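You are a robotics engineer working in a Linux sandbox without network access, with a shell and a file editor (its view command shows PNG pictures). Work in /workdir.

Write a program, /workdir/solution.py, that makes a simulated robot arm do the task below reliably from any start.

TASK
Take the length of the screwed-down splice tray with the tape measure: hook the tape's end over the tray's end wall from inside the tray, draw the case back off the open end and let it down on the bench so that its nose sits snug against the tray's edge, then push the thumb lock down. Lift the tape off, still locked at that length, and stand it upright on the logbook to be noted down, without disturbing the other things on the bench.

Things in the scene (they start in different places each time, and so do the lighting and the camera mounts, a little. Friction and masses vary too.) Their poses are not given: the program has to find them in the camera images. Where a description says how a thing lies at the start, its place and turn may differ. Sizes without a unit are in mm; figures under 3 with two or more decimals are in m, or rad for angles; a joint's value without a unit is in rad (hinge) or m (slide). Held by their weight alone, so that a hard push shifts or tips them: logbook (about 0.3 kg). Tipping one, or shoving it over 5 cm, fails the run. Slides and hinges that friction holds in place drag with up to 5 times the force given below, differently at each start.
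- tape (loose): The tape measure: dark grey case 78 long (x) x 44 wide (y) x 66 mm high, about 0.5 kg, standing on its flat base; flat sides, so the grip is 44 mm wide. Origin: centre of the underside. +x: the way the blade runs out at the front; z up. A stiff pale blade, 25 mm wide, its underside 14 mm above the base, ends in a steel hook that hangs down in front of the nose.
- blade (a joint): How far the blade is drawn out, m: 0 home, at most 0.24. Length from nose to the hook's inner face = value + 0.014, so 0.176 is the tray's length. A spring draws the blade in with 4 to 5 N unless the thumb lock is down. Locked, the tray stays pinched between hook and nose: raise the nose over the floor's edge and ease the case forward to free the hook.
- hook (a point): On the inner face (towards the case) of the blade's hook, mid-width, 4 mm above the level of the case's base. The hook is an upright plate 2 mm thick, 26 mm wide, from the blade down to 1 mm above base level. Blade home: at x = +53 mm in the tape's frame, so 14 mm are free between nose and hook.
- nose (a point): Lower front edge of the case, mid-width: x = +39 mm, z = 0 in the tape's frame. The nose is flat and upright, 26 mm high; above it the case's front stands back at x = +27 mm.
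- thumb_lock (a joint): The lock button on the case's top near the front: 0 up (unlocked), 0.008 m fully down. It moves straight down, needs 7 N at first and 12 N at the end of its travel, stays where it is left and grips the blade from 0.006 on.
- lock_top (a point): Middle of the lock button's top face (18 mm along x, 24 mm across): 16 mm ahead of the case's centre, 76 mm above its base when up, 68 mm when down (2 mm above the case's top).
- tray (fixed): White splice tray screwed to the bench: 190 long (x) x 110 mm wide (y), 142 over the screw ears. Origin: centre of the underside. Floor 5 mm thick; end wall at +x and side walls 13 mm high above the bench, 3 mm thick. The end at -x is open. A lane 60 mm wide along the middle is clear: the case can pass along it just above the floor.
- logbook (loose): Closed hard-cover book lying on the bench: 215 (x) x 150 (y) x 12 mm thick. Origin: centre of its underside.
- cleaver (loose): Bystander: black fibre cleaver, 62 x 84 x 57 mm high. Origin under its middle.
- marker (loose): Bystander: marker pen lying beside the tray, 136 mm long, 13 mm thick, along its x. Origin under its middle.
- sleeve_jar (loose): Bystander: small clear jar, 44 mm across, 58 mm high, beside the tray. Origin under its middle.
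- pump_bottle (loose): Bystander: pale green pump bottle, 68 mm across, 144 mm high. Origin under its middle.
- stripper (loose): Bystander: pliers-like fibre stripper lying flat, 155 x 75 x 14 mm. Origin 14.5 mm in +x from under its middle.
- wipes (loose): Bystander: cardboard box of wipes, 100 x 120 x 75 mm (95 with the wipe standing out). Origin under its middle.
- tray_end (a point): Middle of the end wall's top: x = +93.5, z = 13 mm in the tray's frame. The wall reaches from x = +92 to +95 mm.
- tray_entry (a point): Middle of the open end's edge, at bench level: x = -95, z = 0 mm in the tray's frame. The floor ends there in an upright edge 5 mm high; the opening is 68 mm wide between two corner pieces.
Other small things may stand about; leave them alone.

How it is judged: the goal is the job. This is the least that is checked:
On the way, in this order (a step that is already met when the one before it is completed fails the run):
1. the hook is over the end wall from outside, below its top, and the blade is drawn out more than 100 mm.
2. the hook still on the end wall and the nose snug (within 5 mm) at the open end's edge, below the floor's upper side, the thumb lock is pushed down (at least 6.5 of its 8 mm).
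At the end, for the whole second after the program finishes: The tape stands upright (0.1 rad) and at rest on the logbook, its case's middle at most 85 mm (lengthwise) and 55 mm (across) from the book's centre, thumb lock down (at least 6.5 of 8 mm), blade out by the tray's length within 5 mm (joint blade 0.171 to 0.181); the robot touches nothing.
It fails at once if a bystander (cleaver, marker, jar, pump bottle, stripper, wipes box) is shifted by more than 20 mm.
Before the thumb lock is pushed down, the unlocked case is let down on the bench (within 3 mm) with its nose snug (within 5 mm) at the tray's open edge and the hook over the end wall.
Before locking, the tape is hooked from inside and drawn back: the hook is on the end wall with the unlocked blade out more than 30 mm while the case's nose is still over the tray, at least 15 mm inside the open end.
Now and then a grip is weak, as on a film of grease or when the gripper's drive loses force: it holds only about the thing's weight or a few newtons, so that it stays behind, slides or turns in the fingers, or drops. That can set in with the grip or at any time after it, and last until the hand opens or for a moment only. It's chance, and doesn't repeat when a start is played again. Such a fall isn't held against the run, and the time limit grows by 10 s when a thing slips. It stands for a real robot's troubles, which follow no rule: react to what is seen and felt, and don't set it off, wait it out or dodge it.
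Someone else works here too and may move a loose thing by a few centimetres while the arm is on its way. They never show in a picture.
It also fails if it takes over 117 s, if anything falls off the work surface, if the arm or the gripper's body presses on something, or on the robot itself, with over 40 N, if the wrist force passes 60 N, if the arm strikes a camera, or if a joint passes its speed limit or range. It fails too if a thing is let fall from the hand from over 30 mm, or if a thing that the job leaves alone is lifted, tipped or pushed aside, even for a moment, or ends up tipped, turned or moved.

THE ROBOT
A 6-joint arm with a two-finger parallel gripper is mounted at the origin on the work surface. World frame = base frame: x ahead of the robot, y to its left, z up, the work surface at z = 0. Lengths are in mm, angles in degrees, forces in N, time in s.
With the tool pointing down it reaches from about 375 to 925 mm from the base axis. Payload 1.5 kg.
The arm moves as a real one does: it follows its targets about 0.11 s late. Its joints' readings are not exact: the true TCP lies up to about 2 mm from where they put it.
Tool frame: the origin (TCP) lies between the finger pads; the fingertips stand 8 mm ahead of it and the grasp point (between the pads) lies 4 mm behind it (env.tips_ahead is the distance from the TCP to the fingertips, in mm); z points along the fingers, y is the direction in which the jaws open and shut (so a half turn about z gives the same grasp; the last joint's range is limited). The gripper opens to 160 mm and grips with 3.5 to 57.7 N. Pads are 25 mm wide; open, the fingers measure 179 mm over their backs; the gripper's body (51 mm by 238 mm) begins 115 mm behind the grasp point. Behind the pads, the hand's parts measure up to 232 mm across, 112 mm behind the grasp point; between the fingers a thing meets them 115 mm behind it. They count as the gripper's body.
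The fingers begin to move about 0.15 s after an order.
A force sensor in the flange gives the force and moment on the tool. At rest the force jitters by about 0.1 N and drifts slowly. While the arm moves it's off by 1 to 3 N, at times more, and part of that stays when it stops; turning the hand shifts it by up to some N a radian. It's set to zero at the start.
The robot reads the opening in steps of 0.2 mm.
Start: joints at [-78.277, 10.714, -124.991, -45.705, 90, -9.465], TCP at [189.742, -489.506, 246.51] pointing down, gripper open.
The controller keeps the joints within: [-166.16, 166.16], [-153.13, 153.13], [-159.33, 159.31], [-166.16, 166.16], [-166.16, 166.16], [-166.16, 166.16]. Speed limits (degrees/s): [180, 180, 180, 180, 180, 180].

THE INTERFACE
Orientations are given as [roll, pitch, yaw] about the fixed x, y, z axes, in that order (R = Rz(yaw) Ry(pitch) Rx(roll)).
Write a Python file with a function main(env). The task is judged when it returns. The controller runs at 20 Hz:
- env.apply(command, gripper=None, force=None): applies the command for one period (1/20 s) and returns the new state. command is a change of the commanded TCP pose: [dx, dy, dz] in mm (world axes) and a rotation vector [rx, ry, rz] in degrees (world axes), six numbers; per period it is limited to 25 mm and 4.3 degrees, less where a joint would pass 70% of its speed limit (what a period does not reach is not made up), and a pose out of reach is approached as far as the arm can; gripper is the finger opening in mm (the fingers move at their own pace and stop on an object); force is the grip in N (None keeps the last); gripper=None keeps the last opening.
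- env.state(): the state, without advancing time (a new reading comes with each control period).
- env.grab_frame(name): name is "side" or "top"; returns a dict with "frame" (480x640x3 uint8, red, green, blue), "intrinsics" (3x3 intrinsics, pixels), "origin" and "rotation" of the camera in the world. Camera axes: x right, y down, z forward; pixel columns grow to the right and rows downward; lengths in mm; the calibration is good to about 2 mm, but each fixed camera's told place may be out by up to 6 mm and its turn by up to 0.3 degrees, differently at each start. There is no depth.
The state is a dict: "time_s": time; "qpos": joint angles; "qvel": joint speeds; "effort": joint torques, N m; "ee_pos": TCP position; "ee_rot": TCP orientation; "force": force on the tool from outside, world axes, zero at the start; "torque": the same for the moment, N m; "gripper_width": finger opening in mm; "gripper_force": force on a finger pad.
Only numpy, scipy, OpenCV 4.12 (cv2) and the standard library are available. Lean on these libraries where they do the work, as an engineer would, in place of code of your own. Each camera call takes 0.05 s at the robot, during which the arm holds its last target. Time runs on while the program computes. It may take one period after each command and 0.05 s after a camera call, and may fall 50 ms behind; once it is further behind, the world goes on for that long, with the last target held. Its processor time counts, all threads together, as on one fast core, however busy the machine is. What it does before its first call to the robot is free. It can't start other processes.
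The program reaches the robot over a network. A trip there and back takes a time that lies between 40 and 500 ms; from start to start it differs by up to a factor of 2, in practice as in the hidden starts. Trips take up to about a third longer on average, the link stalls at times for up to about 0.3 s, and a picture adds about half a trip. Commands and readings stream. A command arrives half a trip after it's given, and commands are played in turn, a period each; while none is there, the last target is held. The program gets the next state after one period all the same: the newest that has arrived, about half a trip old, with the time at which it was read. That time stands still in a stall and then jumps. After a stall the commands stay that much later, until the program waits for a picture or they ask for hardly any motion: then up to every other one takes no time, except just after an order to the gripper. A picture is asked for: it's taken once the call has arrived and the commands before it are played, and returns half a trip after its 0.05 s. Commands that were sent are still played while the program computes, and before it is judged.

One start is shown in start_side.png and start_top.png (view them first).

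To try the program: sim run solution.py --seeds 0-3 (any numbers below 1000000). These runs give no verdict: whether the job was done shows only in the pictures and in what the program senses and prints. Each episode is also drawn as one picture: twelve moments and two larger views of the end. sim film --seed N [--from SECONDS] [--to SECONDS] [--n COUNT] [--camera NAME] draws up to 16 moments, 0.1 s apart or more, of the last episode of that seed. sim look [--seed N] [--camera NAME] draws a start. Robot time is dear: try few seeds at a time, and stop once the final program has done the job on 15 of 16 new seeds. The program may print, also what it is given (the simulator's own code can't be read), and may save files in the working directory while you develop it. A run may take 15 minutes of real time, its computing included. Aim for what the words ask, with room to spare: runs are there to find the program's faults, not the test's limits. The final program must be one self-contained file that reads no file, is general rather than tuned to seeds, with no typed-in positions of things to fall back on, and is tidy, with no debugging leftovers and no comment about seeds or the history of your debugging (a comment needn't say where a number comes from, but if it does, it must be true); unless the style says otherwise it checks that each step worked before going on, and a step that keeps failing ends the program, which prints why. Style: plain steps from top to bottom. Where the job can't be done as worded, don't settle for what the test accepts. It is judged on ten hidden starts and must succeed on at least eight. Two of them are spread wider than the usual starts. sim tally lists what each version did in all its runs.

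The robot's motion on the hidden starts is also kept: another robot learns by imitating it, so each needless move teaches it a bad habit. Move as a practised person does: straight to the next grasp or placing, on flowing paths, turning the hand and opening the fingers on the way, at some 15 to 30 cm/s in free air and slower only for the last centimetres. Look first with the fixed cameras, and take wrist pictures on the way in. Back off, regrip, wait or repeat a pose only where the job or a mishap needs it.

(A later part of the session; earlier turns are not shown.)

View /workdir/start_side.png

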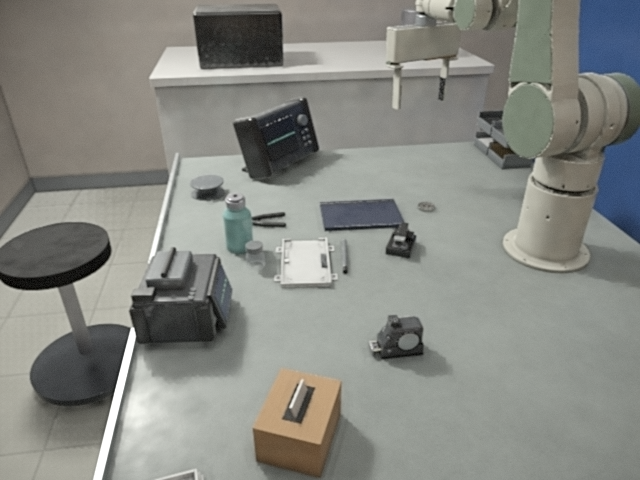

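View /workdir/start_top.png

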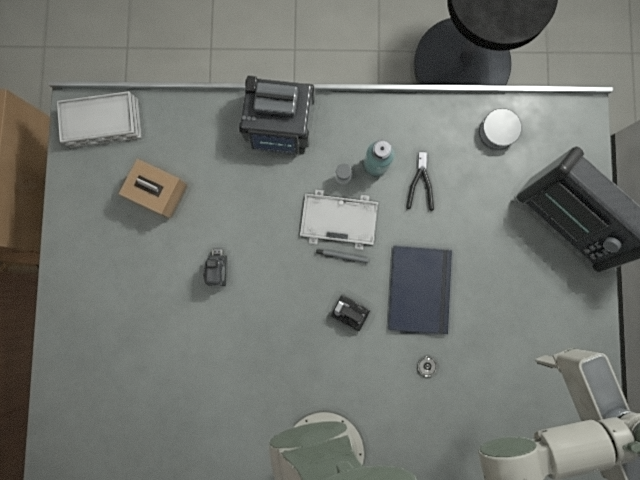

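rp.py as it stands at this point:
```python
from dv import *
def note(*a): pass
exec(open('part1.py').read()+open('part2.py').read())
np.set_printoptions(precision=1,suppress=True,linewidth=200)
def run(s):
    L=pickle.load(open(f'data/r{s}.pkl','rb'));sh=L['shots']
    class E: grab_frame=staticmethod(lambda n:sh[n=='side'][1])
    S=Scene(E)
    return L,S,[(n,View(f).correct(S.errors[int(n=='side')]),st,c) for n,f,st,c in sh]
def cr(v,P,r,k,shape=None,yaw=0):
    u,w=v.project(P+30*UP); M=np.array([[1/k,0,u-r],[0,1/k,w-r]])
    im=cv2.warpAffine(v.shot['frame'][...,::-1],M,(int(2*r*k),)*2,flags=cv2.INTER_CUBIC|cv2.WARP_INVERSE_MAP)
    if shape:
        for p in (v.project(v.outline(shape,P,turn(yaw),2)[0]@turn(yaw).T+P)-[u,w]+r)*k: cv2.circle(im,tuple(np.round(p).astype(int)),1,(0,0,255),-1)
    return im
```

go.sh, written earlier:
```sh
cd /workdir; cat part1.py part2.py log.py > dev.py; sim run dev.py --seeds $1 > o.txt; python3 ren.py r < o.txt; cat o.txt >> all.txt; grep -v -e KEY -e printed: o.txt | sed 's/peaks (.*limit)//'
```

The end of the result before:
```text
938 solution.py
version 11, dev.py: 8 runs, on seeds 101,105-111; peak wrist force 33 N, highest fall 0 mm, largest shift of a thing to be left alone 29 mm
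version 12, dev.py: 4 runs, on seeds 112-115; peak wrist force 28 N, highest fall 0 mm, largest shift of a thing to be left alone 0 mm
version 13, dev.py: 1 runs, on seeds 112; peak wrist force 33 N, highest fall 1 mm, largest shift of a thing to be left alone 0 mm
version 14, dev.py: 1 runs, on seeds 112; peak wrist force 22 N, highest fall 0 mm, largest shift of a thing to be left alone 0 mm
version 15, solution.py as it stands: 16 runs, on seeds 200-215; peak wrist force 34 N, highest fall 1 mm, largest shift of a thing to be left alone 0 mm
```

```bash
cd /workdir; sim tally; python3 - <<'E'
from rp import *
ims=[]
for sd in (101,105,106,107,108,109,110,111):
    sh=pickle.load(open(f'data/r{sd}.pkl','rb'))['shots'];a=sh[1][1]['frame'].mean(2);b=sh[-1][1]['frame'].mean(2)
    ims.append(np.uint8(np.dstack([a,a,b]))[130:460,130:600])
cv2.imwrite('pics/a.png',grid(ims,4))
E
```

View /workdir/pics/a.png

```text
versions 1-3: 65 runs
version 4, dev.py: 1 runs, on seeds 0; peak wrist force 34 N, highest fall 0 mm, largest shift of a thing to be left alone 0 mm
version 5, dev.py: 4 runs, on seeds 1-4; peak wrist force 28 N, highest fall 1 mm, largest shift of a thing to be left alone 0 mm
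version 6, dev.py: 4 runs, on seeds 2-5; peak wrist force 25 N, highest fall 8 mm, largest shift of a thing to be left alone 4 mm
version 7, dev.py: 4 runs, on seeds 5-8; peak wrist force 20 N, highest fall 0 mm, largest shift of a thing to be left alone 0 mm
version 8, dev.py: 2 runs, on seeds 9-10; peak wrist force 22 N, highest fall 0 mm, largest shift of a thing to be left alone 0 mm
version 9, dev.py: 8 runs, on seeds 11,13,21,23,27,30,34,37; peak wrist force 24 N, highest fall 0 mm, largest shift of a thing to be left alone 20 mm
version 10, dev.py: 8 runs, on seeds 21,30,100-105; peak wrist force 54 N, highest fall 1 mm, largest shift of a thing to be left alone 22 mm
version 11, dev.py: 8 runs, on seeds 101,105-111; peak wrist force 33 N, highest fall 0 mm, largest shift of a thing to be left alone 29 mm
version 12, dev.py: 4 runs, on seeds 112-115; peak wrist force 28 N, highest fall 0 mm, largest shift of a thing to be left alone 0 mm
version 13, dev.py: 1 runs, on seeds 112; peak wrist force 33 N, highest fall 1 mm, largest shift of a thing to be left alone 0 mm
version 14, dev.py: 1 runs, on seeds 112; peak wrist force 22 N, highest fall 0 mm, largest shift of a thing to be left alone 0 mm
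version 15, solution.py as it stands: 16 runs, on seeds 200-215; peak wrist force 34 N, highest fall 1 mm, largest shift of a thing to be left alone 0 mm
```

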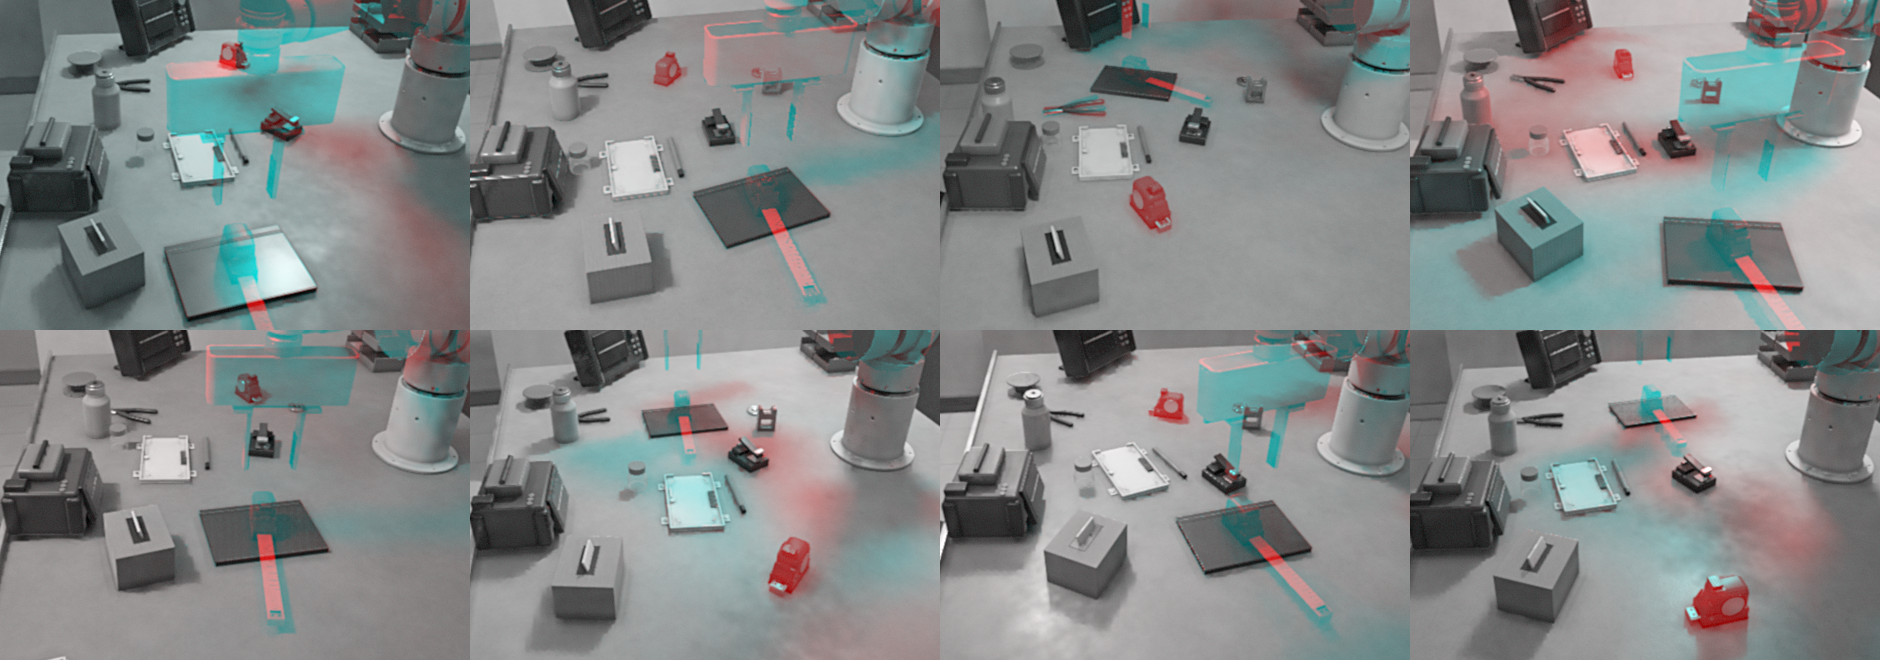

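```bash
cd /workdir; cat part1.py; cat rp.py; ls data | grep '^r' | tr '\n' ' '
```

```bash
cd /workdir; cat part2.py; cat log.py go.sh
```

```text
"""Take the splice tray's length with the tape measure and stand the locked tape on the logbook.

Lengths are in mm, angles in degrees, forces in N and times in s.
"""
import itertools
from collections import deque, namedtuple

import cv2
import numpy as np
from scipy import ndimage, optimize
from scipy.spatial.transform import Rotation

cv2.setNumThreads(1)

UP = np.array([0.0, 0.0, 1.0])
PERIOD = 0.05

CASE_WIDTH = 44.0
NOSE = 39.0              # from the case's centre
HOOK_GAP = 14.0          # from the nose to the hook, blade home
LOCK_AHEAD = 16.0
LOCK_UP, LOCK_DOWN = 76.0, 68.0
TRAY_HALF = 95.0
FLOOR, WALL = 5.0, 13.0  # heights
BLADE_TIP = NOSE + 2 * TRAY_HALF + 2  # from the case's centre, at the tray's length
BOOK_TOP = 12.0

GRIP_HEIGHT = 36.0       # TCP above the case's base: the fingertips stay clear of the tray
GRIP_FORCE = 57.0
END_GRIP = np.array([-6.0, 0.0, 47.0])  # where a toppled case is gripped by its front and back, above the nose


class Mishap(Exception):
    """A step did not work, but may after a fresh look and grip."""


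class Failure(Exception):
    """The job can't go on."""


def turn(yaw):
    return Rotation.from_euler("z", yaw, degrees=True).as_matrix()


def ahead(yaw):
    return turn(yaw)[..., 0]


def wrap(angle):
    return (angle + 180.0) % 360.0 - 180.0


# ---------------------------------------------------------------- shapes
# Solids are convex point sets with a tone: +1 lighter than their surroundings, -1 darker,
# 0 for something that only hides. Patches lie on a surface and have that surface's normal.

Shape = namedtuple("Shape", "solids patches")
Fit = namedtuple("Fit", "score place yaw")
Offset = namedtuple("Offset", "shift sag")


def box(xs, ys, zs):
    return np.array(list(itertools.product(xs, ys, zs)), float)


def ring(radius, z, count):
    angles = np.linspace(0, 2 * np.pi, count, endpoint=False)
    return np.c_[radius * np.cos(angles), radius * np.sin(angles), np.full(count, z)]


def tape_shape(lock_top, blade_end, *extras):
    dome = np.vstack([ring(13 * np.cos(a), 13 * np.sin(a), 12) for a in np.radians([0, 30, 60, 85])])
    body = (box((-25.5, 14), (-9, 9), (22, 53))[:, None] + dome).reshape(-1, 3)
    slope = np.vstack([box((20, NOSE), (-20, 20), (22, 26)), box([27], (-18, 18), [46])])
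    lock = box((8, 24), (-11, 11), (62, lock_top - 1))
    blade = box((NOSE, blade_end), (-13, 13), (14, 16))
    label = ring(19, 0, 20)[:, [0, 2, 1]]
    solids = [(box((-NOSE, NOSE), (-22, 22), (0, 22)), -1), (body, -1), (slope, -1), (lock, -1), (blade, 1)]
    labels = [(label + [-7, 22 * s, 37.5], 1, np.array([0, s, 0])) for s in (-1, 1)]
    return Shape(solids + list(extras), labels + [(blade, 1, ahead(0))])


def toppled(shape, lean):
    """The tape on its side with its top to the left (lean +1) or right (-1), the origin under END_GRIP."""
    roll = Rotation.from_euler("x", -90 * lean, degrees=True)

    def lay(points):
        return roll.apply(points - END_GRIP) + CASE_WIDTH / 2 * UP

    return Shape([(lay(points), tone) for points, tone in shape.solids],
                 [(lay(points), tone, roll.apply(normal)) for points, tone, normal in shape.patches])


def tray_shape():
    """Only the faces that catch the light. The dark splice holder tells the two ends apart."""
    solids = [box((-95, 70), (-53, 53), [FLOOR]), box((40, 95), (-54, 54), [WALL])]
    for s in (-1, 1):
        solids += [box((-95, 95), (45 * s, 55 * s), [WALL]), box((-95, -92), (34 * s, 55 * s), (FLOOR, WALL)),
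                   box((49, 71), (50 * s, 71 * s), [3]), box((-71, -49), (50 * s, 71 * s), [3])]
    return Shape([(solid, 1) for solid in solids], [(box((-28, 28), (36, 50), (5, 7)), -1, UP)])


HAND = [(box((-13, 13), (24 * s, 32 * s), (GRIP_HEIGHT - 8, GRIP_HEIGHT + 116)), 0) for s in (-1, 1)]
HAND += [(box((-26, 26), (-119, 119), (GRIP_HEIGHT + 116, GRIP_HEIGHT + 200)), 0)]
HOOK = box((53, 55), (-13, 13), (1, 13))
REST_OF_BLADE = box((95, BLADE_TIP), (-15, 15), (12, 18)), 0
TAPE = tape_shape(LOCK_UP, 54, (HOOK, 0))
HELD_TAPE = tape_shape(LOCK_UP, 54, (HOOK, -1), *HAND)
DRAWN_TAPE = tape_shape(LOCK_UP, 60, (box((NOSE, 150), (-55, 55), [FLOOR + 2]), 0))  # blade out over the tray
LOCKED_TAPE = tape_shape(LOCK_DOWN, 100, REST_OF_BLADE)
HELD_LOCKED_TAPE = tape_shape(LOCK_DOWN, 100, REST_OF_BLADE, *HAND)
BLADE = Shape([(box((NOSE, 100), (-12.5, 12.5), [15]), 1), REST_OF_BLADE], [])
TRAY = tray_shape()
BOOK = Shape([(box((-107.5, 107.5), (-75, 75), (0, BOOK_TOP)), -1)], [])
ROBOT_FOOT = Shape([(ring(99, 6, 48), 1), (np.vstack([ring(80, 6, 16), ring(80, 200, 16)]), 0),
                    (box((-130, 145), (-10, 130), [250]), 0)], [])


# ---------------------------------------------------------------- matching shapes to pictures

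SEEN = 0.32  # the least score at which a shape counts as seen
CELL = 4.0
GRID = np.stack(np.meshgrid(np.arange(60, 1000, CELL), np.arange(-680, 680, CELL), [0.0], indexing="ij"), -1)[:, :, 0]
IN_REACH = np.abs(np.linalg.norm(GRID, axis=2) - 620) < 300


def gradient(grey, blur):
    smooth = cv2.GaussianBlur(grey, (0, 0), blur)
    gx, gy = (cv2.Scharr(smooth, -1, i, 1 - i, scale=1 / 32) for i in (1, 0))
    return gx, gy, cv2.magnitude(gx, gy)


def edge_field(grey, blur, faint):
    """The gradient, scaled so that any clear edge peaks near 1 whatever its contrast."""
    gx, gy, size = gradient(grey, blur)
    scale = cv2.GaussianBlur(cv2.dilate(size, np.ones((5, 5))), (0, 0), 1) + faint
    return cv2.merge([gx / scale, gy / scale])


class View:
    """One picture and the camera that took it."""

    def __init__(self, shot):
        self.shot = shot
        self.grey = cv2.cvtColor(shot["frame"].astype(np.float32), cv2.COLOR_RGB2GRAY)
        self.fine = edge_field(self.grey, 0.6, 4.0)
        self.coarse = edge_field(self.grey, 1.1, 2.5)
        self.correct(np.zeros(6))

    def correct(self, error):
        """Shift and turn the camera from its told pose."""
        rotation = (Rotation.from_rotvec(error[3:], degrees=True)
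                    * Rotation.from_euler("xyz", self.shot["rotation"], degrees=True))
        self.origin = self.shot["origin"] + error[:3]
        self.matrix = self.shot["intrinsics"] @ rotation.as_matrix().T
        return self

    def project(self, points):
        rays = (points - self.origin) @ self.matrix.T
        return rays[..., :2] / rays[..., 2:]

    def plan(self, image, height):
        """The image laid onto GRID, for things at the given height."""
        pixels = self.project(GRID + height * UP).astype(np.float32)
        return cv2.remap(image, pixels, None, cv2.INTER_LINEAR, borderMode=cv2.BORDER_REPLICATE)

    def outline(self, shape, place, rotation, spacing):
        """Points of the shape on its visible outline, and the way the picture gets lighter at each."""
        eye = rotation.T @ (self.origin - place)
        parts = shape.solids + [(corners, tone) for corners, tone, normal in shape.patches
                                if normal @ eye > 0.25 * np.linalg.norm(eye)]
        points, normals, owners, hulls = [], [], [], []
        for index, (corners, tone) in enumerate(parts):
            pixels = self.project(corners @ rotation.T + place)
            a = cv2.convexHull(pixels.astype(np.float32), returnPoints=False)[:, 0]
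            b = np.roll(a, -1)
            sides = pixels[b] - pixels[a]
            lengths = np.hypot(*sides.T) + 1e-9
            inward = sides[:, ::-1] * [-1, 1] / lengths[:, None]
            ends = np.cumsum(lengths)
            along = np.arange(spacing / 2, ends[-1], spacing)
            k = np.searchsorted(ends, along)
            share = ((ends[k] - along) / lengths[k])[:, None]
            points.append(corners[a[k]] * share + corners[b[k]] * (1 - share))
            normals.append(tone * inward[k])
            owners.append(np.full(len(k), index))
            hulls.append((inward, np.sum(inward * pixels[a], axis=1)))
        points, normals, owners = map(np.concatenate, (points, normals, owners))
        pixels = self.project(points @ rotation.T + place)
        seen = normals.any(axis=1)
        for index, (inward, level) in enumerate(hulls[:len(shape.solids)]):
            inside = (pixels @ inward.T - level).min(axis=1) > 0.05
            on_its_surface = (owners == index) | ((owners >= len(shape.solids)) & (parts[index][1] != 0))
            seen &= ~inside | on_its_surface
        return points[seen], normals[seen]


def agreement(field, pixels, normals):
    """How well the edges in a picture follow an outline (-1 to 1), for each placing of it."""
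    pixels = pixels.astype(np.float32).reshape(-1, len(normals), 2)
    found = cv2.remap(field, pixels, None, cv2.INTER_CUBIC if len(pixels) == 1 else cv2.INTER_NEAREST)
    return np.einsum("ij,j->i", found.reshape(len(pixels), -1), normals.astype(np.float32).ravel()) / len(normals)


def best(fits):
    return max(fits, key=lambda fit: fit.score)


def likeliest(fits, expected):
    return max(fits, key=lambda fit: fit.score - 0.003 * np.linalg.norm(fit.place - expected))


def search(views, shape, place, yaws, reach):
    """The best of the given yaws and of the places within reach, at the same height."""
    steps = np.arange(-reach, reach + 1, 3.0)
    places = place + box(steps, steps, [0])
    fits = []
    for yaw in yaws:
        rotation, scores = turn(yaw), 0
        for view in views:
            points, normals = view.outline(shape, place, rotation, 2.0)
            shifts = np.float32(view.project(places) - view.project(place))
            pixels = np.float32(view.project(points @ rotation.T + place)) + shifts[:, None]
            scores = scores + agreement(view.coarse, pixels, normals) / len(views)
        fits.append(Fit(scores.max(), places[scores.argmax()], yaw))
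    return best(fits)


def refine(views, shape, fit, may_turn=True):
    """Polish a fit to a fraction of a pixel."""
    outlines = [view.outline(shape, fit.place, turn(fit.yaw), 0.7) for view in views]

    def moved(change):
        place, yaw = fit.place + [*change[:2], 0], fit.yaw + sum(change[2:])
        rotation = turn(yaw)
        scores = [agreement(view.fine, view.project(points @ rotation.T + place), normals)
                  for view, (points, normals) in zip(views, outlines)]
        return Fit(float(np.mean(scores)), place, yaw)

    count = 3 if may_turn else 2
    options = dict(initial_simplex=2 * np.eye(count + 1, count), xatol=0.1, fatol=1e-3)
    return moved(optimize.minimize(lambda change: -moved(change).score, np.zeros(count),
                                   method="Nelder-Mead", options=options).x)


def match(views, shape, place, yaws, reach):
    return refine(views, shape, search(views, shape, place, yaws, reach))


def rectangles(view, size, height, tone, count):
    """Places and yaws in reach that look most like a light or dark rectangle of the given size."""
    gx, gy, strength = gradient(view.plan(view.grey, height), 2.0)
    lightness = -cv2.Sobel(gx / (strength + 1.5), -1, 1, 0) - cv2.Sobel(gy / (strength + 1.5), -1, 0, 1)
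    yaws, scores = range(0, 180, 15), []
    for yaw in yaws:
        corners = cv2.boxPoints(((36, 36), (size[0] / CELL, size[1] / CELL), yaw))
        mask = cv2.fillConvexPoly(np.zeros((73, 73), np.float32), np.int32(corners[:, ::-1] * 16), tone, shift=4)
        scores.append(cv2.filter2D(lightness, -1, mask))
    scores = np.stack(scores, axis=-1)
    score = scores.max(axis=-1)
    peaks = (score == ndimage.maximum_filter(score, 15)) & IN_REACH
    cells = sorted(zip(*np.nonzero(peaks)), key=lambda cell: -score[cell])[:count]
    return [(GRID[cell], yaws[scores[cell].argmax()]) for cell in cells]


def find(views, shape, size, height, turns, count):
    """Look for a thing anywhere in reach, starting from the likeliest spots in the first view."""
    def both_ways(yaws):
        return np.r_[yaws, yaws + 180]

    spots = rectangles(views[0], size, height, shape.solids[0][1], count)
    reach = 12 + size[1] / 5
    rough = best(search(views, shape, place, both_ways(yaw + np.array(turns)), reach) for place, yaw in spots)
    return match(views, shape, rough.place, both_ways(rough.yaw + np.arange(-12, 13, 2)), 15)


def sight(views, shape, place, yaw, reach):
    """Where each view by itself shows a thing."""
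    fits = [refine([view], shape, search([view], shape, place, [yaw], reach), may_turn=False) for view in views]
    return place, [view.project(fit.place) for view, fit in zip(views, fits)]


def align(views, sightings):
    """Correct the cameras by the likeliest mounting errors that make them agree on the sightings
    and put the first of those, the robot's foot, where it is known to be."""
    spread = np.array([2.7, 2.7, 2.7, 0.13, 0.13, 0.13])
    places, pixels = map(np.array, zip(*sightings))

    def misfit(unknowns):
        moved = places.copy()
        moved[1:, :2] += unknowns[12:].reshape(-1, 2)
        errors = unknowns[:12].reshape(2, 6) * spread
        misses = [view.correct(errors[k]).project(moved) - pixels[:, k] for k, view in enumerate(views)]
        return np.r_[unknowns[:12], np.ravel(misses) / 0.45]

    errors = optimize.least_squares(misfit, np.zeros(10 + 2 * len(places))).x[:12].reshape(2, 6) * spread
    for view, error in zip(views, errors):
        view.correct(error)
    return errors


def offset_seen(side, shape, place, yaw):
    """How far from its expected place a shape shows in the side view; None if it doesn't show near there.
    One view can't tell a level shift from a sag, so both readings are given."""
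    starts = [Fit(0.0, place, yaw)] + [search([side], shape, place, [yaw], reach) for reach in (15, 36)]
    seen = likeliest((refine([side], shape, start, may_turn=False) for start in starts), place)
    row, expected, lower = side.project(np.array([seen.place, place, place - UP]))[:, 1]
    note('sag',seen.score,(seen.place-place)@turn(yaw),(row - expected) / (lower - expected))
    return Offset(seen.place - place, (row - expected) / (lower - expected)) if seen.score > SEEN else None


def covers(fit, half_length, half_width, points):
    """Which points lie over a rectangle centred on the fit."""
    local = np.abs((points - fit.place) @ turn(fit.yaw))
    return (local[..., 0] < half_length) & (local[..., 1] < half_width)


class Scene:
    """Where the tray, the logbook and the tape were last seen."""

    CAMERAS = ("top", "side")

    def __init__(self, env):
        self.env = env
        self.errors = np.zeros((2, 6))
        views = self.look(*self.CAMERAS)
        tray = find(views[:1], TRAY, (190, 110), WALL, range(-12, 13, 4), 7)
        if tray.score < SEEN:
            raise Failure("the tray is not to be seen")
        sightings = [sight(views, ROBOT_FOOT, np.zeros(3), 0, 21), sight(views, TRAY, tray.place, tray.yaw, 27)]
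        align(views, sightings)
        tape = find(views, TAPE, (84, 52), 33, range(-30, 31, 15), 10)
        if tape.score < SEEN:
            raise Failure("the tape measure is not to be seen")
        book = best(find([view], BOOK, (215, 150), BOOK_TOP, range(-8, 9, 4), 2) for view in views)
        if book.score < 0.45:
            raise Failure("the logbook is not to be seen")
        sightings.append(sight(views, TAPE, tape.place, tape.yaw, 9))
        if all(match([view], BOOK, book.place, [book.yaw], 9).score > 0.55 for view in views):
            sightings.append(sight(views, BOOK, book.place, book.yaw, 9))
        self.errors = align(views, sightings)
        self.tray = match(views, TRAY, tray.place, [tray.yaw], 15)
        self.tape, self.tape_shape = refine(views, TAPE, tape), TAPE
        self.book = match(views, BOOK, book.place, [book.yaw], 6)
        self.heights = self.height_map(views[0])
        self.first_top, self.first_place = views[0], self.tape.place

    def look(self, *names):
        shots = [self.env.grab_frame(name) for name in names]
        return [View(shot).correct(self.errors[self.CAMERAS.index(name)]) for name, shot in zip(names, shots)]

    def height_map(self, top):
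        """How tall the things on each cell of GRID may be, apart from the tape and the logbook."""
        heights = np.zeros(IN_REACH.shape, np.float32)
        heights[gradient(np.log(top.plan(top.grey, 20) + 10), 1.0)[2] > 0.085] = 60
        heights[covers(self.book, 125, 92, GRID) | covers(self.tape, 72, 55, GRID)] = 0
        heights[covers(self.tray, 105, 150, GRID)] = 60  # the clear jar beside the tray hardly shows
        heights[covers(self.tray, 115, 80, GRID)] = WALL
        colour = cv2.GaussianBlur(top.plan(top.shot["frame"], 75).astype(np.float32), (0, 0), 1.5)
        red, green, blue = cv2.split(colour / np.median(colour, axis=(0, 1)))
        wipes_box = (red > 1.35 * blue) & (green > 1.12 * blue)
        pump_bottle = (green > 1.13 * red) & (green > 0.92 * blue)
        for cells, height in ((wipes_box, 95), (pump_bottle, 144)):
            heights[ndimage.binary_dilation(ndimage.binary_erosion(cells, iterations=2), iterations=3)] = height
        return heights

    def tallest_near(self, places, yaws, front, margin):
        """For each pose of the tape, the height of the tallest thing within the margin of it.
        The tape reaches `front` ahead of its case's centre."""
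        size = 2 * round((CASE_WIDTH / 2 + margin) / CELL) + 1
        grown = cv2.dilate(self.heights, cv2.getStructuringElement(cv2.MORPH_ELLIPSE, (size, size)))
        spine = np.linspace(-25, front - 15, 12)[:, None]
        points = np.asarray(places)[:, None] + spine * ahead(yaws)[:, None]
        cells = ((points - GRID[0, 0]) / CELL)[..., :2]
        return ndimage.map_coordinates(grown, np.moveaxis(cells, -1, 0), order=0).max(axis=1)

    def on_surface(self, place):
        """The point of the logbook, the tray's floor or the bench under a place."""
        height = (BOOK_TOP if covers(self.book, 107.5, 75, place) else
                  FLOOR if covers(self.tray, TRAY_HALF, 55, place) else 0.0)
        return np.array([*place[:2], height])

    def follow(self, side, shape, last):
        """The pose now of a thing that may have been moved a little; None if it isn't near its last one."""
        seen = likeliest((match([side], shape, last.place, [last.yaw], reach) for reach in (6, 45)), last.place)
        note('follow',seen.score,seen.place-last.place,seen.yaw-last.yaw)
        if seen.score > SEEN and abs(seen.yaw - last.yaw) < 4:
            if np.linalg.norm(seen.place - last.place) < 6:
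                return last
            if seen.score > 0.55:
                return refine([side], shape, seen._replace(yaw=last.yaw), may_turn=False)
        views = [side] + self.look("top")
        seen = match(views, shape, last.place, last.yaw + np.arange(-35, 36, 5), 72)
        note('MOVED?',seen.score,seen.place-last.place,seen.yaw-last.yaw)
        if np.linalg.norm(seen.place - last.place) < 6:
            return seen
        return seen if any(refine([view], shape, seen).score > SEEN for view in views) else None

    def find_tape_again(self, shapes, near, yaw):
        """Search round the pose in which the tape was lost, and along the tray, where its spring may have drawn it.
        Returns its lean: 0 if it stands."""
        views = self.look(*self.CAMERAS)
        spots = [*(near + box((-70, 0, 70), (-70, 0, 70), [0])),
                 *(self.tray.place + np.outer((-130, -60, 10, 50), ahead(self.tray.yaw)))]

        def shade(top, place):
            patch = cv2.getRectSubPix(top.grey, (21, 21), tuple(top.project(place + 40 * UP)))
            return np.percentile(patch, 30) / np.median(top.grey[::8, ::8])

        def may_be_tape(fit):
            """Darker from above than at the start, unless the logbook or the tape was there then."""
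            return (shade(views[0], fit.place) < 0.85 * shade(self.first_top, fit.place)
                    or covers(self.book, 125, 92, fit.place) or np.linalg.norm(fit.place - self.first_place) < 45)

        def locate(shape, lean, yaws):
            rough = []
            for view in views:
                fits = [search([view], shape, self.on_surface(spot), yaws, 36) for spot in spots]
                rough += sorted(filter(may_be_tape, fits), key=lambda fit: -fit.score)[:3]
            fits = [match(views, shape, self.on_surface(fit.place), fit.yaw + np.arange(-15, 16, 3), 21)
                    for fit in rough]
            return best([Fit(0.0, near, yaw), *fits]), shape, lean

        found = [locate(shape, 0, yaw + np.arange(-80, 81, 10)) for shape in shapes]
        if all(fit.score < 0.5 for fit, _, _ in found):
            found += [locate(toppled(shapes[0], lean), lean, range(0, 360, 10)) for lean in (1, -1)]
        note('found again',*[(k,round(f.score,2),f.place,round(f.yaw)) for f,_,k in found])
        self.tape, self.tape_shape, lean = max(found, key=lambda result: result[0].score)
        if self.tape.score < SEEN:
            raise Failure("the tape measure is not to be found again")
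        return lean

    def tape_stands_level(self):
        """False if the case may stand astride an edge of the tray or the logbook."""
        corners = self.tape.place + box((-42, 0, 42), (-24, 24), [0]) @ turn(self.tape.yaw).T
        if covers(self.tray, TRAY_HALF + 2, 34, corners).all() or covers(self.book, 107.5, 75, corners).all():
            return True
        return not (covers(self.tray, TRAY_HALF, 71, corners).any() or covers(self.book, 107.5, 75, corners).any())
from dv import *
def note(*a): pass
exec(open('part1.py').read()+open('part2.py').read())
np.set_printoptions(precision=1,suppress=True,linewidth=200)
def run(s):
    L=pickle.load(open(f'data/r{s}.pkl','rb'));sh=L['shots']
    class E: grab_frame=staticmethod(lambda n:sh[n=='side'][1])
    S=Scene(E)
    return L,S,[(n,View(f).correct(S.errors[int(n=='side')]),st,c) for n,f,st,c in sh]
def cr(v,P,r,k,shape=None,yaw=0):
    u,w=v.project(P+30*UP); M=np.array([[1/k,0,u-r],[0,1/k,w-r]])
    im=cv2.warpAffine(v.shot['frame'][...,::-1],M,(int(2*r*k),)*2,flags=cv2.INTER_CUBIC|cv2.WARP_INVERSE_MAP)
    if shape:
        for p in (v.project(v.outline(shape,P,turn(yaw),2)[0]@turn(yaw).T+P)-[u,w]+r)*k: cv2.circle(im,tuple(np.round(p).astype(int)),1,(0,0,255),-1)
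    return im
r0.pkl r1.pkl r10.pkl r100.pkl r101.pkl r102.pkl r103.pkl r104.pkl r105.pkl r106.pkl r107.pkl r108.pkl r109.pkl r11.pkl r110.pkl r111.pkl r112.pkl r113.pkl r114.pkl r115.pkl r13.pkl r2.pkl r21.pkl r23.pkl r27.pkl r3.pkl r30.pkl r34.pkl r37.pkl r4.pkl r5.pkl r6.pkl r7.pkl r8.pkl r9.pkl
```

```text


# ---------------------------------------------------------------- the arm

START_TCP, START_YAW = (189.742, -489.506, 246.51), -68.812  # the controller's first target
FAST, LADEN, NEAR, SLOW = 270.0, 190.0, 130.0, 35.0  # mm/s
TURN_RATE, TILT_RATE = 78.0, 40.0                    # degrees/s
WRIST_RANGE = 158.0
INNER_REACH = 420.0
SENSOR_ARM = 0.26                                    # m from the force sensor down to the blade

Leg = namedtuple("Leg", "tcp speed yaw opening tilt", defaults=(None, None, None))


def wrist_angle(place, yaw):
    """The last joint's angle with the hand pointing down at a place."""
    return wrap(np.degrees(np.arctan2(place[1], place[0]) - np.arcsin(86 / np.hypot(*place[:2]))) - yaw)


def unwound(place, yaw):
    """The yaw, give or take whole turns, that the last joint reaches without passing its stops."""
    return wrist_angle(place, 0) - wrist_angle(place, yaw)


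def round_the_base(start, end):
    """Points from start to end, bent outwards where a straight line would pass too near the robot's base."""
    points = np.linspace(start, end, 9)
    radii = np.hypot(*points[:, :2].T)
    points[:, :2] *= np.maximum(min(INNER_REACH, radii[0], radii[-1]) / radii, 1)[:, None]
    return points


class Arm:
    """The commanded pose, the latest readings, and how the tape sits in the hand."""

    def __init__(self, env):
        self.env = env
        self.tcp, self.yaw, self.tilt = np.array(START_TCP), START_YAW, 0.0  # tilt is about the jaws' axis
        self.rotation = Rotation.from_euler("xyz", [180, 0, START_YAW], degrees=True)
        self.readings = deque([env.state()], maxlen=12)
        self.holding = False
        self.slipped = False     # the grip has been weak, if only for a moment
        self.hang = GRIP_HEIGHT  # from the TCP down to the case's base
        self.flip = 0.0          # the hand's yaw less the tape's
        self.zero_torque = np.zeros(3)

    def read(self, key):
        return self.env.state()[key]

    def usual(self, key):
        return np.median([state[key] for state in self.readings], axis=0)

    def pull(self):
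        """The force on the held tape towards its hook, from the moment, which drifts less than the force does."""
        return (self.read("torque") - self.zero_torque) @ np.cross(ahead(self.yaw - self.flip), UP) / SENSOR_ARM

    def grip_weak(self):
        return self.read("gripper_force") < 0.92 * GRIP_FORCE

    def step(self, tcp, opening=None):
        rotation = Rotation.from_euler("xyz", [180, self.tilt, self.yaw], degrees=True)
        command = np.r_[tcp - self.tcp, (rotation * self.rotation.inv()).as_rotvec(degrees=True)]
        self.readings.append(self.env.apply(command, gripper=opening, force=None if opening is None else GRIP_FORCE))
        self.tcp, self.rotation = tcp, rotation
        self.slipped |= self.grip_weak()
        if self.holding and self.read("gripper_width") < CASE_WIDTH - 6:
            self.holding = False
            raise Mishap("the tape slipped out of the fingers")

    def wait(self, seconds, until=lambda: False):
        for _ in range(round(seconds / PERIOD)):
            if until():
                return True
            self.step(self.tcp)
        return until()

    def catch_up(self):
        """At a stop: if the controller dropped part of a move, go on from where the hand really is."""
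        if not self.wait(1.5, until=lambda: np.linalg.norm(self.read("ee_pos") - self.tcp) < 6):
            self.tcp = self.read("ee_pos")
            self.rotation = Rotation.from_euler("xyz", self.read("ee_rot"), degrees=True)
            self.yaw += wrap(self.read("ee_rot")[2] - self.yaw)
            note('CATCH UP')

    def glide(self, *legs, watch=lambda: False):
        """Flow through the legs' ends with rounded corners. A leg's opening is ordered as the leg begins.
        Stops early, and returns True, if watch() says so."""
        poses, times, orders = [np.r_[self.tcp, self.yaw, self.tilt]], [0.0], {}
        for leg in legs:
            yaw, tilt = poses[-1][3:]
            poses.append(np.r_[leg.tcp, yaw if leg.yaw is None else leg.yaw, tilt if leg.tilt is None else leg.tilt])
            change = np.abs(poses[-1] - poses[-2])
            if leg.opening is not None:
                orders[round(times[-1] / PERIOD)] = leg.opening
            times.append(times[-1] + max(np.linalg.norm(change[:3]) / leg.speed,
                                         change[3] / TURN_RATE, change[4] / TILT_RATE, 1e-6))
        ticks = PERIOD * np.arange(-2, np.ceil(times[-1] / PERIOD) + 4)
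        path = np.transpose([np.interp(ticks, times, values) for values in np.transpose(poses)])
        path = ndimage.convolve1d(path, np.array([1, 2, 3, 3, 3, 2, 1]) / 15, axis=0, mode="nearest")
        for index, pose in enumerate(path):
            self.yaw, self.tilt = pose[3:]
            self.step(pose[:3], orders.get(index))
            if watch():
                return True
        return False

    def feel(self, direction, distance, lead, touched):
        """Advance until touched(). The target leads the last reading by little more than `lead`,
        which bounds the contact force however late the readings come."""
        while distance > 0:
            slack = lead - (self.tcp - self.read("ee_pos")) @ direction
            advance = min(np.clip(slack / 2, 0.06, lead / 5), distance)
            distance -= advance
            self.step(self.tcp + advance * direction)
            if touched():
                self.step(self.tcp - ((self.tcp - self.read("ee_pos")) @ direction) * direction)
                return True
        return False

    def borne(self, force):
        """A test for something pushing the hand up with this much more force than of late."""
        free = self.usual("force")[2]
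        return lambda: self.read("force")[2] - free > force

    def grip(self, surface, narrowest=CASE_WIDTH - 2.5, widest=CASE_WIDTH + 2.5):
        def stopped():
            width = self.read("gripper_width")
            return width < widest and abs(width - self.readings[-3]["gripper_width"]) < 0.5

        self.step(self.tcp, opening=28)  # wider than the button, so a slipping tape isn't caught by it
        self.wait(2.0, until=stopped)
        note('grip',self.read('gripper_width'),self.read('gripper_force'),self.read('ee_pos')-self.tcp)
        if not narrowest < self.read("gripper_width") < widest:
            raise Mishap("the fingers did not close squarely on the case")
        self.hang = self.read("ee_pos")[2] - surface
        self.holding, self.slipped = True, False

    def release(self, opening):
        self.holding = False
        self.step(self.tcp, opening)
        self.wait(0.3)


# ---------------------------------------------------------------- the steps

TRIES = 4
LANE = FLOOR + 1.8                                  # height of the case's base while it is drawn back
HOOKING = TRAY_HALF - 1.5 - NOSE - HOOK_GAP / 2     # case's centre along the tray, wall midway between nose and hook
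SEATED = -TRAY_HALF - NOSE                          # the same with the nose at the open end's edge


def travel(arm, tcp, yaw, opening=None, first=()):
    """Move the empty hand through free air after the first legs, turning and opening on the way."""
    points = round_the_base(first[-1].tcp if first else arm.tcp, tcp)
    yaws = np.linspace(arm.yaw, yaw, len(points))
    arm.glide(*first, Leg(points[0], FAST, opening=opening), *(Leg(p, FAST, y) for p, y in zip(points, yaws)))


def grip_yaw(arm, tape, next_place, next_yaw, flips=(0, 180)):
    """The hand's yaw for a grip, the way round that needs the least turning there and on to the next pose."""
    def turning(flip):
        poses = (tape.place, tape.yaw + flip), (next_place, next_yaw + flip)
        first, second = (unwound(*pose) for pose in poses)
        beyond = max(abs(wrist_angle(*pose)) - WRIST_RANGE for pose in poses)
        return abs(first - arm.yaw) + 1.5 * abs(second - first) + 1000 * max(beyond, 0)

    arm.flip = min(flips, key=turning)
    return unwound(tape.place, tape.yaw + arm.flip)


def pick_up(arm, scene, next_place, next_yaw):
    """Grip the standing tape by its sides, with a last look from just above it in case it has been moved."""
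    travel(arm, scene.tape.place + 125 * UP, grip_yaw(arm, scene.tape, next_place, next_yaw), opening=96)
    seen = scene.follow(*scene.look("side"), scene.tape_shape, scene.tape)
    arm.catch_up()
    if seen is None:
        raise Mishap("the tape is no longer where it was")
    scene.tape, place = seen, seen.place
    arm.glide(Leg(place + 100 * UP, NEAR, grip_yaw(arm, scene.tape, next_place, next_yaw)),
              Leg(place + (GRIP_HEIGHT + 6) * UP, NEAR), Leg(place + GRIP_HEIGHT * UP, SLOW))
    arm.zero_torque = arm.usual("torque")
    arm.grip(place[2])


def grip_anew(arm, leg, surface):
    """Open a little so that the case settles, make a small move and close again."""
    width = arm.read("gripper_width")
    arm.release(width + 16)
    arm.glide(leg)
    arm.wait(1.0, until=lambda: arm.read("gripper_width") > width + 10)
    arm.grip(surface, width - 2.5, width + 2.5)


def lift_off(arm, legs):
    """Set off with the tape just gripped. If the grip fades in the first centimetres, put it back and grip anew."""
    start = arm.tcp
    surface = arm.read("ee_pos")[2] - arm.hang
    for _ in range(TRIES):
        if not arm.glide(*legs, watch=lambda: arm.grip_weak() and np.linalg.norm(arm.tcp - start) < 25):
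            return
        note('WEAK',arm.tcp-start,arm.read('gripper_force'))
        print("The grip is weak: gripping anew.")
        back = np.r_[arm.tcp[:2], start[2]]
        arm.glide(Leg(back + min(arm.tcp[2] - start[2], FLOOR) * UP, SLOW))
        grip_anew(arm, Leg(back, SLOW), surface)
    raise Mishap("the grip stays weak")


def carry(arm, scene, goal, yaw, front, first=()):
    """Take the case's base to the goal after the first legs, only as high as the things on the way need."""
    start = (first[-1].tcp if first else arm.tcp) - arm.hang * UP
    places = np.linspace(start, goal, 41) * [1, 1, 0]
    yaws = np.linspace(arm.yaw, unwound(goal, yaw + arm.flip), 41)
    gone = np.linalg.norm(places - places[0], axis=1)
    close, wide = (scene.tallest_near(places, yaws - arm.flip, front, margin) for margin in (15, 35))
    heights = np.where(np.minimum(gone, gone[::-1]) < 50, close, wide) + 15
    heights = np.maximum(heights, np.linspace(start[2] + 20, goal[2], 41))
    heights = np.minimum(np.maximum.accumulate(heights), np.maximum.accumulate(heights[::-1])[::-1])  # a single hump
    heights = (heights - 0.5 * np.abs(gone[:, None] - gone)).max(axis=1)                              # with easy slopes
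    legs = [Leg(place + (height + arm.hang) * UP, LADEN, hand_yaw)
            for place, height, hand_yaw in zip(places, heights, yaws)]
    lift_off(arm, [*first, Leg(start + (arm.hang + 15) * UP, 90, tilt=0), *legs, Leg(goal + arm.hang * UP, NEAR)])


def look_at_grip(arm, scene, shape):
    """A side view, and the held tape's offset in it."""
    arm.wait(0.1)
    side, = scene.look("side")
    note('slipped',arm.slipped)
    return side, offset_seen(side, shape, arm.read("ee_pos") - arm.hang * UP, arm.yaw - arm.flip)


def set_down(arm, place, doubt, borne):
    """Lower the case until it stands on the place, feeling for the last `doubt` mm.
    Returns how much sooner than expected it touched."""
    goal = np.r_[place[:2], min(place[2] + arm.hang + doubt, arm.tcp[2])]
    arm.glide(Leg(goal + min(5, arm.tcp[2] - goal[2]) * UP, NEAR), Leg(goal, SLOW))
    if not arm.feel(-UP, doubt + 5, 2.2, borne):
        raise Mishap("the case met nothing to stand on")
    note('set down',doubt,arm.read('ee_pos')[2]-arm.hang-place[2])
    return arm.read("ee_pos")[2] - arm.hang - place[2]


def hook_and_draw(arm, scene):
    """Carry the tape to the tray, lower its hook behind the end wall and draw the case back off the open end.
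    A tape that isn't square in the hand is first stood in the tray for a fresh grip. Returns as draw_back does."""
    tray, along = scene.tray, ahead(scene.tray.yaw)
    square = scene.tape_stands_level()
    nudges = deque([0, -5, 5])
    for _ in range(TRIES):
        carry(arm, scene, tray.place + HOOKING * along + 45 * UP, tray.yaw, NOSE + HOOK_GAP)
        _, offset = look_at_grip(arm, scene, HELD_TAPE)
        borne = arm.borne(5.0)
        square = square and not arm.slipped and (offset is None or offset.sag < 7)
        if square:
            # This view and the one before the grip are about equally good.
            centre = tray.place + nudges[0] * along - (0 if offset is None else np.clip(offset.shift / 2, -5, 5))
            spot = centre + HOOKING * along + arm.hang * UP
            arm.glide(Leg(spot + (WALL + 6.5) * UP, NEAR), Leg(spot + (WALL + 1.5) * UP, SLOW))
            blocked = arm.feel(-UP, WALL + 1.5 - LANE, 2.8, borne)
            note('lowered',blocked,arm.read("ee_pos")[2] - arm.hang)
            seated = None if blocked else draw_back(arm, centre, along, borne)
            if seated is not None:
                return seated
            arm.glide(Leg(np.r_[arm.tcp[:2], max(arm.tcp[2] + 5, arm.hang + 30)], NEAR, tilt=0))
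        print("The hook did not hold" if square else "The tape is askew in the hand", end=": gripping anew.\n")
        rest = tray.place + (HOOKING - 28) * along + FLOOR * UP
        arm.glide(Leg(np.r_[rest[:2], arm.tcp[2]], NEAR))
        early = set_down(arm, rest, 30 if offset is None else 7 + max(offset.sag, 0), borne)
        if square and early < 1.2 and not arm.slipped:  # it hadn't slid, so the aim was off
            nudges.rotate(-1)
        grip_anew(arm, Leg(rest + (GRIP_HEIGHT - 4) * UP, SLOW), FLOOR)  # lower, so the pull twists it less
        square = True
    raise Mishap("the hook did not hold on the end wall")


def draw_back(arm, centre, along, borne):
    """Draw the case along the lane, dipping its nose a little to keep the hook down. Returns where the hand
    will be when the nose meets the edge, or None if the blade didn't pull all the way or the case scraped."""
    lane = centre + (LANE + arm.hang) * UP
    start = (arm.tcp - centre) @ along
    caught = None

    def failed():
        nonlocal caught
        if arm.grip_weak():
            raise Mishap("the grip weakened while drawing back")
        at = (arm.read("ee_pos") - centre) @ along
        if caught is not None:
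            came_off = at < caught - 10 and arm.pull() < 1.0
            arm.slipped |= came_off
            return came_off
        if borne():
            return True
        if arm.pull() > 2.2:
            caught = at
        return caught is None and at < start - 16

    stopped = arm.glide(Leg(lane + start * along, SLOW), Leg(lane + max(start - 10, SEATED - 4) * along, SLOW),
                        Leg(lane + (SEATED - 4) * along, 150, tilt=np.cos(np.radians(arm.flip))), watch=failed)
    note('caught',stopped,caught,'nominal 42; pull',arm.pull())
    if stopped or caught is None:
        return None
    return centre + min(max(caught + HOOK_GAP - 2 * TRAY_HALF, SEATED - 5), SEATED + 2) * along


def seat(arm, seated, along):
    """Let the case down on the bench behind the floor's edge and ease its nose up to that edge."""
    behind = seated - 3 * along + arm.hang * UP
    borne = arm.borne(4.0)
    arm.glide(Leg(behind + LANE * UP, SLOW), Leg(behind + 2.2 * UP, SLOW, tilt=0))
    if not arm.feel(-UP, 7, 1.4, borne):
        raise Mishap("the case did not come down on the bench")
    base = arm.read("ee_pos")[2] - arm.hang
    note('bench',base,arm.pull())
    if base > 3.5:
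        raise Mishap("the case did not go down past the tray's edge")
    arm.hang += base
    arm.step(arm.tcp + 0.6 * UP)  # just off the bench, so that friction isn't taken for the edge
    arm.wait(0.8, until=lambda: arm.read("ee_pos")[2] > arm.hang + 0.2 and arm.pull() > 2.5)
    if arm.pull() < 2.2:
        raise Mishap("the hook came off the end wall")
    if not arm.feel(along, 16, 3.0, lambda: arm.pull() < -1.5):
        raise Mishap("the nose did not meet the tray's edge")
    if arm.grip_weak():
        raise Mishap("the grip weakened while seating the case")
    note('nose',(arm.read('ee_pos') - seated) @ along)
    arm.step(arm.tcp - 0.5 * along - 0.8 * UP)
    arm.wait(0.15)
    print("Hook on the end wall, case on the bench, nose at the tray's edge.")


def still_hooked(arm, scene):
    """After a regrip in line with the tray: raise the case to the lane's height and feel for the blade's pull."""
    in_line = abs(wrap(scene.tape.yaw - scene.tray.yaw)) < 10 and covers(scene.tray, 160, 10, scene.tape.place)
    if not in_line:
        return False
    arm.glide(Leg(np.r_[arm.tcp[:2], LANE + arm.hang], SLOW, unwound(arm.tcp, scene.tray.yaw + arm.flip)))
    arm.wait(0.5)
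    return arm.pull() > 2.2


def take_length(arm, scene):
    """From the tape standing anywhere to the tape hooked and seated at the tray."""
    tray, along = scene.tray, ahead(scene.tray.yaw)
    pick_up(arm, scene, tray.place, tray.yaw)
    seated = draw_back(arm, tray.place, along, lambda: False) if still_hooked(arm, scene) else None
    if seated is None:
        seated = hook_and_draw(arm, scene)
    seat(arm, seated, along)
    case = arm.tcp * [1, 1, 0]
    scene.tape = Fit(1.0, case + (SEATED - (case - tray.place) @ along) * along, tray.yaw)


def push_lock(arm, scene):
    """Let go, and push the button with the shut fingertips through its whole travel."""
    down = scene.tape.place + LOCK_AHEAD * ahead(scene.tape.yaw) + (LOCK_DOWN + arm.env.tips_ahead) * UP
    above = down + (LOCK_UP - LOCK_DOWN + 6) * UP
    arm.release(62)
    arm.glide(Leg(np.r_[arm.tcp[:2], above[2] - 4], NEAR), Leg(above, 60, opening=0))
    if not arm.wait(1.5, until=lambda: arm.read("gripper_width") < 20):
        raise Failure("the fingers did not shut to push the thumb lock")
    free = arm.usual("force")[2]
    heights, forces = [], []

    def is_down():
        height, force = arm.read("ee_pos")[2], arm.read("force")[2] - free
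        if force < 4:
            return False
        heights.append(height)
        forces.append(force)
        at_stop = height < down[2] + 2.2 and force > min(np.median(forces) + 10, 42)
        if force > 46 and not at_stop:
            arm.step(above)
            raise Failure("the thumb lock does not give way")
        return at_stop or height < min(heights[0] - (LOCK_UP - LOCK_DOWN), down[2]) + 0.45

    if not arm.glide(Leg(down + 9 * UP, SLOW), Leg(down - 1.5 * UP, 12), Leg(down - 8 * UP, 3), watch=is_down):
        raise Failure("the thumb lock was not felt to go down")
    print(f"Thumb lock pushed down {heights[0] - heights[-1]:.1f} mm.")
    note('lock',heights[0],heights[-1],forces[-1])


def regrip(arm, case):
    """From the pushed button back to the case's sides."""
    above = case + (LOCK_UP + arm.env.tips_ahead) * UP
    arm.glide(Leg(np.r_[arm.tcp[:2], above[2]], 60), Leg(above, 60, opening=66))
    arm.glide(Leg(case + (GRIP_HEIGHT + 6) * UP, NEAR), Leg(case + GRIP_HEIGHT * UP, SLOW))
    arm.grip(0.0)


def pose_on_book(arm, scene):
    """A place near the logbook's middle and a heading near the present one that leave the blade in the clear."""
    options = box((-36, -18, 0, 18, 36), (-18, 0, 18), range(-150, 151, 5))
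    places = scene.book.place + (options * [1, 1, 0]) @ turn(scene.book.yaw).T
    yaws = arm.yaw - arm.flip + options[:, 2]
    cost = np.abs(options) @ [0.4, 0.8, 1.0]
    for margin, weight in ((35, 30), (20, 60), (5, 500)):
        tallest = scene.tallest_near(places, yaws, BLADE_TIP, margin)
        cost += weight * (tallest > WALL) + 20 * (tallest > 0)
    cost[np.abs(wrist_angle(scene.book.place, 0) - yaws - arm.flip) > WRIST_RANGE - 5] = np.inf
    return places[cost.argmin()] + BOOK_TOP * UP, yaws[cost.argmin()]


def put_on_book(arm, scene):
    """Free the hook, carry the locked tape to the logbook, stand it there and look at the result."""
    if covers(scene.book, 60, 35, scene.tape.place) and scene.tape_stands_level():
        return  # an earlier try left it standing there
    if covers(scene.tape, NOSE, CASE_WIDTH / 2, arm.tcp):
        regrip(arm, scene.tape.place)
    else:
        pick_up(arm, scene, scene.book.place, scene.tape.yaw)
    along = ahead(arm.yaw - arm.flip)
    raised = arm.tcp + (FLOOR + 2.5) * UP
    unhook = Leg(raised, 25), Leg(raised + 5 * along + UP, 25), Leg(raised + 5 * along + 8 * UP, 60)
    place, yaw = pose_on_book(arm, scene)
    carry(arm, scene, place + 43 * UP, yaw, BLADE_TIP, unhook)

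    side, offset = look_at_grip(arm, scene, HELD_LOCKED_TAPE)
    book = scene.follow(side, BOOK, scene.book)
    if book is not None and np.linalg.norm(book.place - scene.book.place) > 20:
        scene.book = book
        place, yaw = pose_on_book(arm, scene)
        arm.glide(Leg(np.r_[place[:2], arm.tcp[2]], NEAR, yaw + arm.flip))
    sag = max(offset.sag, 0) if offset is not None else 16 if arm.slipped else 5
    set_down(arm, place, sag + (14 if arm.slipped else 4), arm.borne(5.0))

    place, yaw = scene.on_surface(arm.tcp), arm.yaw - arm.flip
    arm.release(76)
    arm.glide(Leg(place + 150 * UP, LADEN))
    views = scene.look("side")
    scene.tape = match(views, LOCKED_TAPE, place, [yaw], 24)
    blade = match(views, BLADE, scene.tape.place, yaw + np.arange(-4, 5), 9)
    note('end',scene.tape.score,scene.tape.place-place,blade.score,yaw-scene.tray.yaw)
    if scene.tape.score < SEEN or not covers(scene.book, 75, 45, scene.tape.place):
        raise Mishap("the tape does not stand on the logbook")
    if blade.score < SEEN:
        raise Failure("the blade did not stay out")


def stand_up(arm, scene, lean, front):
    """Take a toppled tape by its front and back to a free place, and roll it onto its base there.
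    It is laid in line with the arm first, so that the hand can lean to either side."""
    options = box((520, 560, 600), range(-45, 46, 3), (0, 180))
    places, yaws = options[:, :1] * ahead(options[:, 1]), options[:, 1] + options[:, 2]
    cost = np.linalg.norm(places - scene.tape.place, axis=1) + np.abs(wrap(yaws - scene.tape.yaw))
    for length, margin, allowed in ((front, 20, 0), (NOSE, 50, 0), (NOSE, 170, 60)):
        cost += 2000 * (scene.tallest_near(places, yaws, length, margin) > allowed)
    place, yaw = places[cost.argmin()], yaws[cost.argmin()]
    widths = 55, 82

    def tcp(height, tilt):
        return place + height * UP - 4 * Rotation.from_euler("yz", [tilt, arm.yaw], degrees=True).apply(UP)

    lying = scene.tape.place
    travel(arm, lying + 110 * UP, grip_yaw(arm, scene.tape, place, yaw, (-90, 90)), opening=96)
    arm.glide(Leg(lying + 32 * UP, NEAR), Leg(lying + 25 * UP, SLOW))
    arm.grip(lying[2], *widths)
    carry(arm, scene, place + 25 * UP, yaw, front)
    set_down(arm, place, 10, arm.borne(6.0))

    tilt = 45 * lean * np.sign(ahead(arm.yaw) @ ahead(yaw + 90))
    arm.release(92)
    arm.glide(Leg(tcp(27, 0), SLOW), Leg(tcp(27, tilt), SLOW, tilt=tilt))
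    arm.grip(0.0, *widths)
    arm.glide(Leg(tcp(END_GRIP[2] + 10, tilt), NEAR), Leg(tcp(END_GRIP[2] + 25, -tilt), NEAR, tilt=-tilt),
              Leg(tcp(END_GRIP[2] + 10, -tilt), SLOW))
    arm.wait(0.3)
    if not arm.feel(-UP, 22, 2.8, arm.borne(6.0)):
        raise Mishap("the case met nothing to stand on")
    note('stood',arm.read('ee_pos')-tcp(END_GRIP[2],-tilt))
    arm.release(96)
    arm.glide(Leg(tcp(110, -tilt), NEAR), Leg(tcp(135, 0), NEAR, tilt=0))
    return place, yaw


def recover(arm, scene, shape, front):
    """Let go, move out of both cameras' way and find the tape again. Stand it up if it has toppled."""
    lost = arm.read("ee_pos"), arm.read("ee_rot")[2] - arm.flip
    for _ in range(2):
        arm.release(max(80, arm.read("gripper_width") + 20))
        x, y, z = arm.tcp
        aside = np.array([max(x, INNER_REACH), y - np.copysign(330, y), 290])
        yaw = wrist_angle(aside, 0) - np.clip(wrist_angle(aside, 0) - arm.yaw, -WRIST_RANGE, WRIST_RANGE)
        clear = [Leg(np.array([x, y, max(z, 130)]), FAST), Leg(np.array([x, y, max(z, 170)]), FAST, tilt=0)]
        travel(arm, aside, yaw, first=clear)
        lean = scene.find_tape_again([shape, DRAWN_TAPE], *lost)
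        arm.catch_up()
        if not lean:
            return
        lost = stand_up(arm, scene, lean, front)
    raise Mishap("the tape keeps toppling")


def persist(step, arm, scene, shape, front):
    """Do a step; after a mishap find the tape again and have another try."""
    for attempt in range(TRIES):
        try:
            if attempt > 0:
                recover(arm, scene, shape, front)
            return step(arm, scene)
        except Mishap as mishap:
            note('MISHAP',arm.tcp,arm.read('gripper_force'))
            print(f"Mishap: {mishap}.")
            reason = str(mishap)
    raise Failure(f"{TRIES} tries failed, the last because {reason}")


def main(env):
    try:
        arm, scene = Arm(env), Scene(env)
        persist(take_length, arm, scene, TAPE, NOSE + HOOK_GAP)
        push_lock(arm, scene)
        persist(put_on_book, arm, scene, LOCKED_TAPE, BLADE_TIP)
        print("Done: the tape stands on the logbook, locked at the tray's length.")
    except Failure as failure:
        print(f"Stopped: {failure}.")


import pickle as _pk, builtins as _b
_main = main
_L = dict(rows=[], shots=[], notes=[])
def note(*a):
    t=_L['rows'][-1][0]['time_s'] if _L['rows'] else 0
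    _L['notes'].append((t,a))
    with np.printoptions(precision=1,suppress=True): _b.print('%5.1f'%t,*[('%.2f'%x if isinstance(x,(float,np.floating)) else x) for x in a])
class _Env:
    def __init__(s,e): s.e=e; s.tips_ahead=e.tips_ahead; s.c=np.array([189.742,-489.506,246.51,0,0,-68.812])
    def state(s): return s.e.state()
    def apply(s,c,gripper=None,force=None):
        s.c=s.c+c; st=s.e.apply(c,gripper=gripper,force=force); _L['rows'].append((st,s.c,gripper)); return st
    def grab_frame(s,n):
        f=s.e.grab_frame(n); _L['shots'].append((n,f,s.e.state(),s.c)); return f
def main(env):
    try: _main(_Env(env))
    finally:
        key='%d'%(abs(np.sum(_L['shots'][0][1]['origin']))*1000); print('KEY',key)
        _pk.dump(_L,open('/workdir/data/c_%s.pkl'%key,'wb'))
cd /workdir; cat part1.py part2.py $2 log.py > dev.py; sim run dev.py --seeds $1 > o.txt; python3 ren.py r < o.txt; cat o.txt >> all.txt; grep -v -e KEY -e printed: o.txt | sed 's/peaks (.*limit)//'
```

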